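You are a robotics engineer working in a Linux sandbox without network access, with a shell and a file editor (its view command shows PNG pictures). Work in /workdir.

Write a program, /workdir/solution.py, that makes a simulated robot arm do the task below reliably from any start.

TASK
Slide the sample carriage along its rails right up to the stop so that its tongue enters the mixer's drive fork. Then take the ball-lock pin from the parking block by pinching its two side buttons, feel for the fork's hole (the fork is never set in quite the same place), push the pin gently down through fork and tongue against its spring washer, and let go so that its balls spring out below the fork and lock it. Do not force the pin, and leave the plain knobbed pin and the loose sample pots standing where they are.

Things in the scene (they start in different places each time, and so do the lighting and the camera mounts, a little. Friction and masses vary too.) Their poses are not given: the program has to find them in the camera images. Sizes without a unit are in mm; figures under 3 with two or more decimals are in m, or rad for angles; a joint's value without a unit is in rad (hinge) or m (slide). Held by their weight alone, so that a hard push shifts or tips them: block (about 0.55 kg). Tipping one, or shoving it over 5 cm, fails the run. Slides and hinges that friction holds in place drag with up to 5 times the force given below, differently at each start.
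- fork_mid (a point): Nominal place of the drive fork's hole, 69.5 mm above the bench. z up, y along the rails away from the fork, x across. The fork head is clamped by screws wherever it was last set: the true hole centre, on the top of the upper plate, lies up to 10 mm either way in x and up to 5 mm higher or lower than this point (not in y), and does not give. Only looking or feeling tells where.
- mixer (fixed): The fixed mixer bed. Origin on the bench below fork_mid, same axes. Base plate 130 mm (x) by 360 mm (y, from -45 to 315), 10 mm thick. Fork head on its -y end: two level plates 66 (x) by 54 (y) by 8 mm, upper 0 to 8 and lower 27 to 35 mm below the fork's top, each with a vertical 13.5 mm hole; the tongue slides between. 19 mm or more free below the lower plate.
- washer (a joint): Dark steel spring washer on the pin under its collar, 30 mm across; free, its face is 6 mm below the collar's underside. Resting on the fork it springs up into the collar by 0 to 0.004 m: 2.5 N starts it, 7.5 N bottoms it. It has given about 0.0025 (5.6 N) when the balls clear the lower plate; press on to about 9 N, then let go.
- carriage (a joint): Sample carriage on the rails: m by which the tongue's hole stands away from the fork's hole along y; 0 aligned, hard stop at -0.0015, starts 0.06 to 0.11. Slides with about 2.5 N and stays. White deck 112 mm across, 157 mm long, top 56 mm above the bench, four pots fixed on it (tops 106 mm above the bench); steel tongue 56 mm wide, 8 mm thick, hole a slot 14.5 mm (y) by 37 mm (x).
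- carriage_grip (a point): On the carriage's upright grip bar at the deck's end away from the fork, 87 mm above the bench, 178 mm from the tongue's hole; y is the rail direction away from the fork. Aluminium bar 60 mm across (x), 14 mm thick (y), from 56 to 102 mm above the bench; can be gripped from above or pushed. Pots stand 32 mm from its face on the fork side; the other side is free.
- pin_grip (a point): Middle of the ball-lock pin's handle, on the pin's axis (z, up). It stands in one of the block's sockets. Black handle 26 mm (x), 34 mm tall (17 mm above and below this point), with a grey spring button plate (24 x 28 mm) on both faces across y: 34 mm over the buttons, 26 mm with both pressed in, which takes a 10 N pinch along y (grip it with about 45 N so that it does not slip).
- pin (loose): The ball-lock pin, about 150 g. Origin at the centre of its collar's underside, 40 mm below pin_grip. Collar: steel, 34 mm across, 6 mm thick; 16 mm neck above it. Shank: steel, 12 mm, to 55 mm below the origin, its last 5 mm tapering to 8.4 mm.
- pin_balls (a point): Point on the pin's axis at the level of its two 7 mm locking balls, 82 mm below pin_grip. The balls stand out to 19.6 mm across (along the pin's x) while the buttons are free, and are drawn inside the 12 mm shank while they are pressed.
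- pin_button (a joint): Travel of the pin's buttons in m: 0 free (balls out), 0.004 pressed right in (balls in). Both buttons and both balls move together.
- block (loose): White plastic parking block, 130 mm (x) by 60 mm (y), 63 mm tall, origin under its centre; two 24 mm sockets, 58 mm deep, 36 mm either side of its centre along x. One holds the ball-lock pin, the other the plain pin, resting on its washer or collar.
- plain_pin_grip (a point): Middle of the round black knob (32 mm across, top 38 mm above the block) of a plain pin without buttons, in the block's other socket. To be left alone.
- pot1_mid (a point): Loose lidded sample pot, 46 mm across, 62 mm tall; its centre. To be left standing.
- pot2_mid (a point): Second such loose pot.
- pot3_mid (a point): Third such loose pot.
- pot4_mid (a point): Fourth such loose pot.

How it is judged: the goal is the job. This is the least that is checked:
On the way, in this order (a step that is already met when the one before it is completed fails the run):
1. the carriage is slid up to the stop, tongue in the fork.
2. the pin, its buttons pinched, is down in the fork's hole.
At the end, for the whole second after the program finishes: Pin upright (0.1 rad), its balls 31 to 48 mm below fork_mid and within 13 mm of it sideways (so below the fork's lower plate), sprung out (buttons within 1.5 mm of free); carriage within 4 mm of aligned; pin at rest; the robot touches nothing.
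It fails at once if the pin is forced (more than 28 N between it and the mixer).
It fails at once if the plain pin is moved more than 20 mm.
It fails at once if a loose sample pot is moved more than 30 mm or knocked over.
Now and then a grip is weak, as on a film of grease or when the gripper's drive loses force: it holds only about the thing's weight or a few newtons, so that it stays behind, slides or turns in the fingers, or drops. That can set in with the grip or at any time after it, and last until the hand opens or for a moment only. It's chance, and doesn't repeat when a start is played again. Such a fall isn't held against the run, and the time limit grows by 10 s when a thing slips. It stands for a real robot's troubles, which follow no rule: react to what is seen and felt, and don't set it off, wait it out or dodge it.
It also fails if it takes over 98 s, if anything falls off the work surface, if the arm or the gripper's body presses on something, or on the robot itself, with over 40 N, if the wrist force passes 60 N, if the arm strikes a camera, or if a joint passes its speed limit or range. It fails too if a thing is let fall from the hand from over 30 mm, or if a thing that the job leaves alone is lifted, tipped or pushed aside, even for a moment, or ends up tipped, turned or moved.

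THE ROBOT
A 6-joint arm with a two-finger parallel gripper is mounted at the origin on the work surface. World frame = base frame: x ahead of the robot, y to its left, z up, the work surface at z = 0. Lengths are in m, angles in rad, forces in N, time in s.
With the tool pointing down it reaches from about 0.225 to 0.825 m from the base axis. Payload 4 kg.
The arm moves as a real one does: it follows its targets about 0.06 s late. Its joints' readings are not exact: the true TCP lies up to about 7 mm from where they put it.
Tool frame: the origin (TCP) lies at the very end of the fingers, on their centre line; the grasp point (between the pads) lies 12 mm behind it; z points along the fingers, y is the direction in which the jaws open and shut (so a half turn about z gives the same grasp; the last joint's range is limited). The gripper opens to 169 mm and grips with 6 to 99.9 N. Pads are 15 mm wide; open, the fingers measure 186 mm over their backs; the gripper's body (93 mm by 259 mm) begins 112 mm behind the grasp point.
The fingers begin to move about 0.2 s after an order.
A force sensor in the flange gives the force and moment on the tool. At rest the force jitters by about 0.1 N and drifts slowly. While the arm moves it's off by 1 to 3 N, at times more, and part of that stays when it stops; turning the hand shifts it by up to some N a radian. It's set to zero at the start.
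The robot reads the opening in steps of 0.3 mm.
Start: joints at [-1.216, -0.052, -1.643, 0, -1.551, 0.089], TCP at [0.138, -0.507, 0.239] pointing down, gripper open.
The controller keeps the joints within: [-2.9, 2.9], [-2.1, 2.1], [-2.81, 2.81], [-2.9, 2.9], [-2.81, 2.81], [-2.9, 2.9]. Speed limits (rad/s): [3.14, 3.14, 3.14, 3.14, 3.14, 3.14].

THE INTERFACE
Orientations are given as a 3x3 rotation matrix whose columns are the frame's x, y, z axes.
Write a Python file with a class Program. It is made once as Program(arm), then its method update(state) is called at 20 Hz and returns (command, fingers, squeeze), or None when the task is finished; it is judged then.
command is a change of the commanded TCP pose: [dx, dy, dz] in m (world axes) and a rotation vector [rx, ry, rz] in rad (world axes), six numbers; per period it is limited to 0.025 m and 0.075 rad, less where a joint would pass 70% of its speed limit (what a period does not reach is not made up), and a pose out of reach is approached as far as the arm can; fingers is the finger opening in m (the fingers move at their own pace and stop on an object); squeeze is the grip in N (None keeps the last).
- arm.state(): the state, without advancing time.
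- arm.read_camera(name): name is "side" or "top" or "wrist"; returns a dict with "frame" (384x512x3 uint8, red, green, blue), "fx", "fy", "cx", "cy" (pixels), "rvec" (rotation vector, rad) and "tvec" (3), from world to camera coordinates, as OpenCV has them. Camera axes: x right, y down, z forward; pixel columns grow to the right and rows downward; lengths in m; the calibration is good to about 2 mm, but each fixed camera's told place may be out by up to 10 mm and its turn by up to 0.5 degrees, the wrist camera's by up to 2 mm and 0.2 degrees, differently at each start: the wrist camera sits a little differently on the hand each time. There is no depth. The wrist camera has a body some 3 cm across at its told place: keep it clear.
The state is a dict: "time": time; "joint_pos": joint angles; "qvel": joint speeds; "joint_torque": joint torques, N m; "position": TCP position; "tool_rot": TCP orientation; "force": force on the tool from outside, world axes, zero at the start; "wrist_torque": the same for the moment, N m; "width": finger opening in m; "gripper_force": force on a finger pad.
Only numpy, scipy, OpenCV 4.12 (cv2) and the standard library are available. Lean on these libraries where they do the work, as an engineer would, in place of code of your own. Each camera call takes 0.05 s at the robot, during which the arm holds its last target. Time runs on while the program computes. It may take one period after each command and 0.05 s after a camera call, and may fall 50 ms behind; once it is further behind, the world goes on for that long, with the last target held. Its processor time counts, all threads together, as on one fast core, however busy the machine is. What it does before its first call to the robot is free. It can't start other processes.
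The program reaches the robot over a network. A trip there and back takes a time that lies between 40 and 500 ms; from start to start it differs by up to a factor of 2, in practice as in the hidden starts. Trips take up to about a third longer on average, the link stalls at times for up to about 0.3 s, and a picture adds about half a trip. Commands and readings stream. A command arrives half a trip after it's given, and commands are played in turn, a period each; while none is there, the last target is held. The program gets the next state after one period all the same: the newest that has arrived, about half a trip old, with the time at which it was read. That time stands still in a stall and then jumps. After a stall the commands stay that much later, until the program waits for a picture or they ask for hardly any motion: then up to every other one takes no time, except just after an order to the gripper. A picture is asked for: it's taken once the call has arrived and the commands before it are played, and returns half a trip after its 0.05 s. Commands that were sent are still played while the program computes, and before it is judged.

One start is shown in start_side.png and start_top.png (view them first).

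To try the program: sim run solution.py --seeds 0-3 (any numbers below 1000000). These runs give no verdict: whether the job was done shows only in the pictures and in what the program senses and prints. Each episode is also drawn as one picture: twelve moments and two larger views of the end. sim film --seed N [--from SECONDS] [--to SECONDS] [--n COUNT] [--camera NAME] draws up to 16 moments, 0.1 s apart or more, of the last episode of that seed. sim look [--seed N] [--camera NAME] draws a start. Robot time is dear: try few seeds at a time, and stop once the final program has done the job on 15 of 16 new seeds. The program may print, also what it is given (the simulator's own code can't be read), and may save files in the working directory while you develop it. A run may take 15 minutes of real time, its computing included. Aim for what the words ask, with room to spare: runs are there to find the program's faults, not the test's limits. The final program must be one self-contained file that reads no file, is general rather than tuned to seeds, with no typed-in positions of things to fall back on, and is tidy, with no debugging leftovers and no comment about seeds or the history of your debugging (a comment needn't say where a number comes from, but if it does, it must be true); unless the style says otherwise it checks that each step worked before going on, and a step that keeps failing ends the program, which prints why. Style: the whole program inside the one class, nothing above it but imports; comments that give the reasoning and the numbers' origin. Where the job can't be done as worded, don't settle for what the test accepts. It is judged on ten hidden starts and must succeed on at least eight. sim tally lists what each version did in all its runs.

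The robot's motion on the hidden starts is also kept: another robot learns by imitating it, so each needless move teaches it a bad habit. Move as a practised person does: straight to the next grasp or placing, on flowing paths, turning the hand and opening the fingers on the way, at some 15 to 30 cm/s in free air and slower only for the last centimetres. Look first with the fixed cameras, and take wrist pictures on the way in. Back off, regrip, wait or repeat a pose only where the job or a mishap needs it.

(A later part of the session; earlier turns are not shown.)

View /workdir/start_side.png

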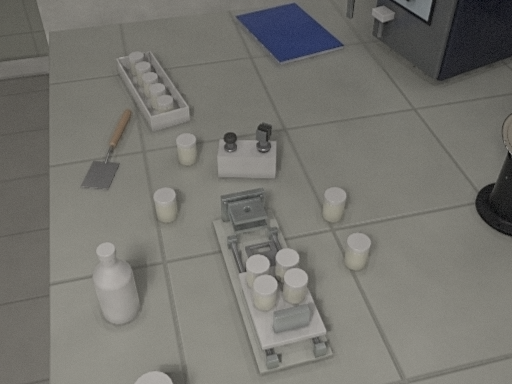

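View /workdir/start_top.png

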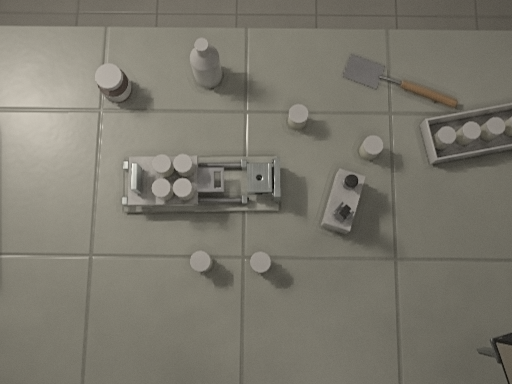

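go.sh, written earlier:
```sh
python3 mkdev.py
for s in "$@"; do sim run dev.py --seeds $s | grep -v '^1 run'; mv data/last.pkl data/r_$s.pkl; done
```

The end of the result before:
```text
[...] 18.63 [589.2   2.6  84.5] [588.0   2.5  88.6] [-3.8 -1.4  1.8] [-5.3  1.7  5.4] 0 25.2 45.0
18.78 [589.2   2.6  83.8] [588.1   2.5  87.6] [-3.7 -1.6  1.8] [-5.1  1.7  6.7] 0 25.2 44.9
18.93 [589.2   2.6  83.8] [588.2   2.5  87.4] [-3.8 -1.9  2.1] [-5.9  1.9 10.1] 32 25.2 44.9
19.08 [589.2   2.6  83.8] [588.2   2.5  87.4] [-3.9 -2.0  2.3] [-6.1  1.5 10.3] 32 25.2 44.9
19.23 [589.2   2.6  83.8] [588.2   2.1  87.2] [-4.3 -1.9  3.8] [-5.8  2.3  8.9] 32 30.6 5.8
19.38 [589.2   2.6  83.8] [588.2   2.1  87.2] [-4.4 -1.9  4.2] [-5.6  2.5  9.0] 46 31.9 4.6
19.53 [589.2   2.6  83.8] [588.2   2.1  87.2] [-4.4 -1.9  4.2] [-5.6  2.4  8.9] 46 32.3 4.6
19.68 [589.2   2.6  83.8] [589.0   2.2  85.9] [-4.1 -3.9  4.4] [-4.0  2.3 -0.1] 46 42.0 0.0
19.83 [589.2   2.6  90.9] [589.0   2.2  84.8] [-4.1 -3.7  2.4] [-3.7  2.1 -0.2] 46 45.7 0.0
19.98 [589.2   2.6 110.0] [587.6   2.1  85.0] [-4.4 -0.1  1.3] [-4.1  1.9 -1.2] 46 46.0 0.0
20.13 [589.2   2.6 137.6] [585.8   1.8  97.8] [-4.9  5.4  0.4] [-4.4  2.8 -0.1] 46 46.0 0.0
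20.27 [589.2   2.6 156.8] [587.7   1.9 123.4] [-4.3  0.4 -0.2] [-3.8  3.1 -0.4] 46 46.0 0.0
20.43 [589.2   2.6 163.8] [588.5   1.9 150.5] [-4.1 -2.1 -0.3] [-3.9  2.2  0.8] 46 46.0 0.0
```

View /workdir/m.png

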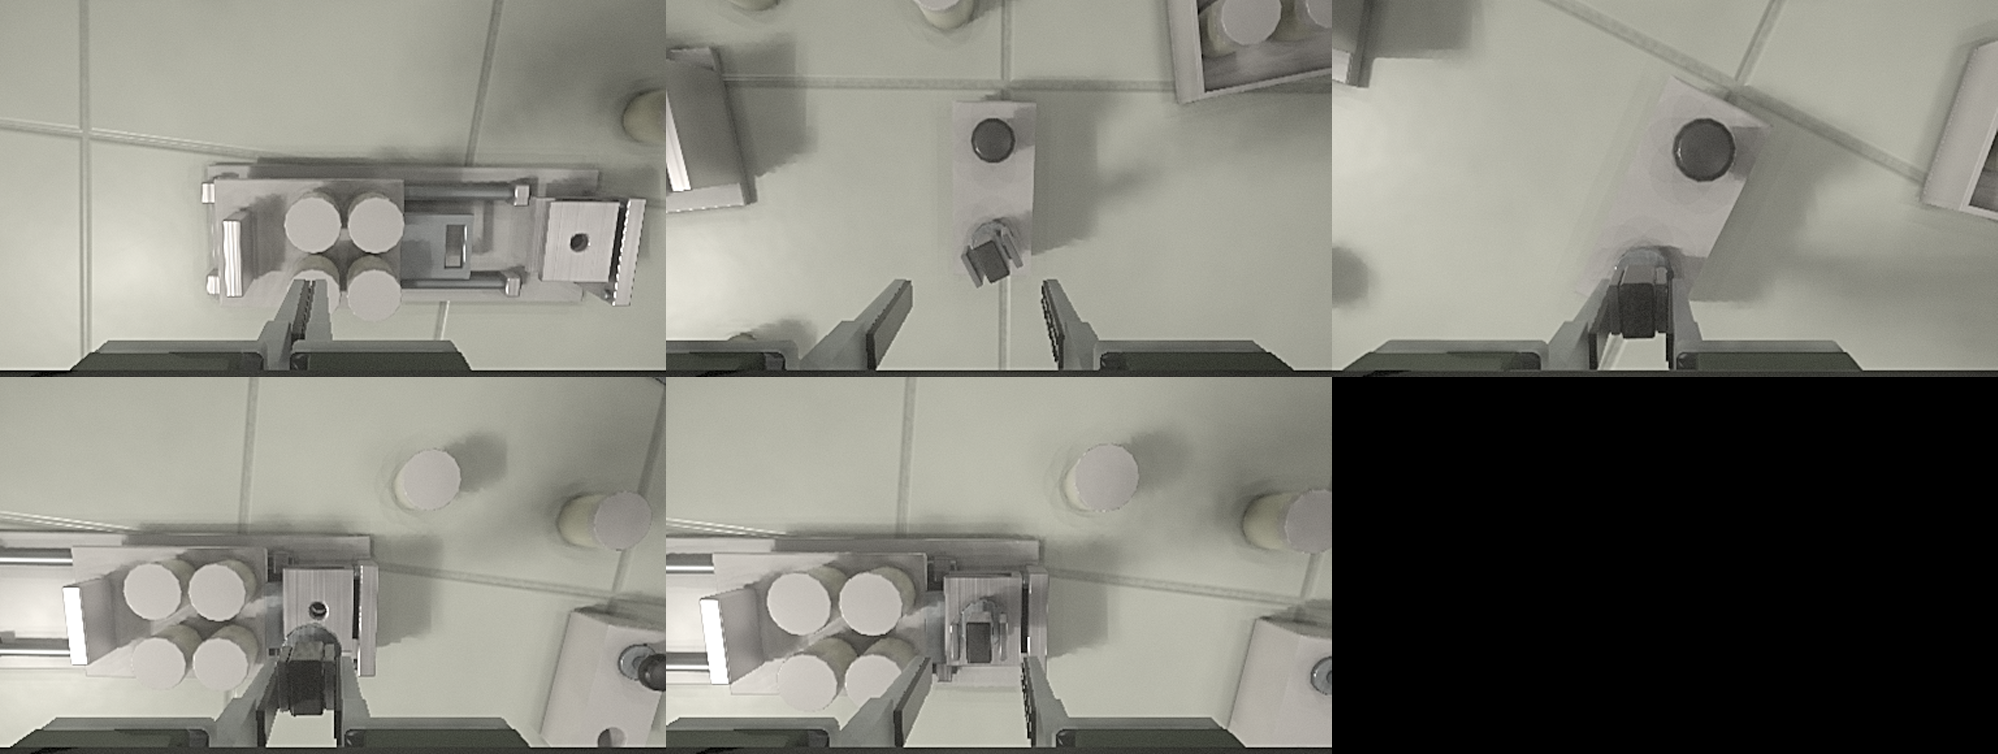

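```bash
cd /workdir; cat > inj_off.py <<'E'
class Program(Logged):
    def insert_pin(s):
        s.mouth=s.mouth+np.array(OFF)
        return (yield from super().insert_pin())
E
(echo "OFF=[0.002,0.002,0]"; cat inj_off.py) > iA.py; (echo "OFF=[-0.004,0.0045,0]"; cat inj_off.py) > iB.py
cat > iC.py <<'E'
class Program(Logged):
    n=0
    def carry_pin(s):
        s.n+=1
        if s.n==1:
            s.fingers=0.04
            yield from s.wait(lambda:False,.4)
            g=super().carry_pin()
            while True:
                if s.goal[2]>0.13 and s.fingers==0.04: s.fingers=0
                try: next(g)
                except StopIteration as e: return e.value
                yield
        if s.n==2:
            yield from s.open_fingers()
            p=s.goal.copy();yaw=s.sockets[0][3];ax=s.axes(yaw)[0]
            yield from s.glide([p+.012*s.UP-0.001*ax],yaw,.05,tilt=.1)
            yield from s.wait(lambda:False,.3)
            yield from s.pinch()
            yield from s.glide([s.goal+.065*s.UP],yaw,.1,tilt=.1)
            yield from s.glide([s.goal+.001*s.UP],yaw,.1)
            s.goal=s.goal; s.lift=True
            hover=np.r_[s.hole[:2], s.FORK_TOP + 0.06 + s.PIN_LENGTH - s.GRIP_DEPTH]
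        return (yield from super().carry_pin())
E
cat > iD.py <<'E'
class Program(Logged):
    weak=0
    def insert_pin(s):
        if s.weak==0: s.weak=1
        return (yield from super().insert_pin())
    def update(s,st):
        r=super().update(st)
        if s.weak==1 and s.fingers>0.04: s.weak=2
        return r if r is None or s.weak!=1 else (r[0],r[1],6.0)
E
INJ=iA.py bash go.sh 11; INJ=iB.py bash go.sh 12;  INJ=iC.py bash go.sh 13; INJ=iD.py bash go.sh 14
```

```text
seed 11: ran (20.0 s, 0.29 s of it while the program computed)
  peaks (forces smoothed over 0.04 s; joint_speed as a share of its limit): {'wrist_N': 20.08, 'joint_speed': 0.3}
  printed:
    16.94 press end: depth 0.0513 xy [-0.0018 -0.0022] F [-1.6 -2.1  8.6] trim [-0.0013 -0.0037] w 0.0252
    Done: the pin is locked in the fork.
    fits [0.43, 0.76, 0.64, 0.27, 0.45, 0.5, 0.71, 0.64] peak push 10.5
seed 11 drawn, picture: /workdir/pics/film_27_11.png
seed 12: ran (21.67 s, 0.31 s of it while the program computed)
  peaks (forces smoothed over 0.04 s; joint_speed as a share of its limit): {'wrist_N': 22.59, 'joint_speed': 0.25}
  printed:
    14.46 press end: depth 0.0002 xy [-0.0002 -0.0004] F [-0.  -0.2  6.1] trim [ 0.0012 -0.0006] w 0.0252
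    14.68 FEEL
    15.43 feel -> True
    18.63 press end: depth 0.053 xy [ 0.0021 -0.0009] F [-0.1 -2.5  9.1] trim [ 0.0034 -0.0015] w 0.0252
    Done: the pin is locked in the fork.
    fits [0.47, 0.68, 0.59, 0.27, 0.5, 0.43, 0.59, 0.42, 0.61] peak push 11.3
seed 12 drawn, picture: /workdir/pics/film_28_12.png
seed 13: ran (53.58 s, 0.45 s of it while the program computed)
  peaks (forces smoothed over 0.04 s; joint_speed as a share of its limit): {'wrist_N': 19.33, 'joint_speed': 0.28}
  printed:
    11.3 BACK_TO_BLOCK
    11.47 PIN MOVED [0.0006 0.0001 0.0354] [-0.0027  0.0001  0.0272] -0.19
    15.52 press end: depth 0.0495 xy [-0.0006 -0.0002] F [-0.6  0.7 -0.2] trim [ 0.0008 -0.0004] w 0.04
    16.61 back_to_block -> None
    22.91 PIN MOVED [-0.0006 -0.0001  0.0359] [-0.0021 -0.0001  0.0219] -0.09
    24.86 press end: depth 0.0019 xy [-0.0001  0.0003] F [-0.6 -0.   7.4] trim [0.0011 0.0001] w 0.0252
    25.12 FEEL
    34.18 feel -> False
    34.18 BACK_TO_BLOCK
    40.79 press end: depth 0.0494 xy [-0.0002 -0.0003] F [ 0.3 -0.3  0.3] trim [ 0.0011 -0.0005] w 0.0252
    42.1 back_to_block -> None
    50.48 press end: depth 0.0531 xy [-0.0005  0.    ] F [-3.6  0.8 10.6] trim [0.     0.0002] w 0.0252
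    Done: the pin is locked in the fork.
    fits [0.38, 0.51, 0.58, 0.31, 0.37, 0.66, 0.62, 0.24, 0.38, 0.26, 0.54, 0.38, 0.38, 0.65, 0.22, 0.38, 0.42, 0.67, 0.65] peak push 13.4
seed 13 drawn, picture: /workdir/pics/film_29_13.png
seed 14: ran (21.42 s, 0.3 s of it while the program computed)
  peaks (forces smoothed over 0.04 s; joint_speed as a share of its limit): {'wrist_N': 18.93, 'joint_speed': 0.25}
  printed:
    16.43 press end: depth 0.0512 xy [-0.0002 -0.0007] F [-2.2 -0.9  9.2] trim [ 0.001 -0.001] w 0.0306
    16.57 REGRIP
    17.81 regrip -> [ 0.5948 -0.0502  0.1461]
    18.46 press end: depth 0.0503 xy [-0.0014 -0.0002] F [-2.7 -1.8  9.7] trim [-0.0003 -0.0003] w 0.0252
    Done: the pin is locked in the fork.
    fits [0.38, 0.51, 0.46, 0.24, 0.33, 0.43, 0.45, 0.41, 0.38, 0.37] peak push 12.8
seed 14 drawn, picture: /workdir/pics/film_30_14.png
```

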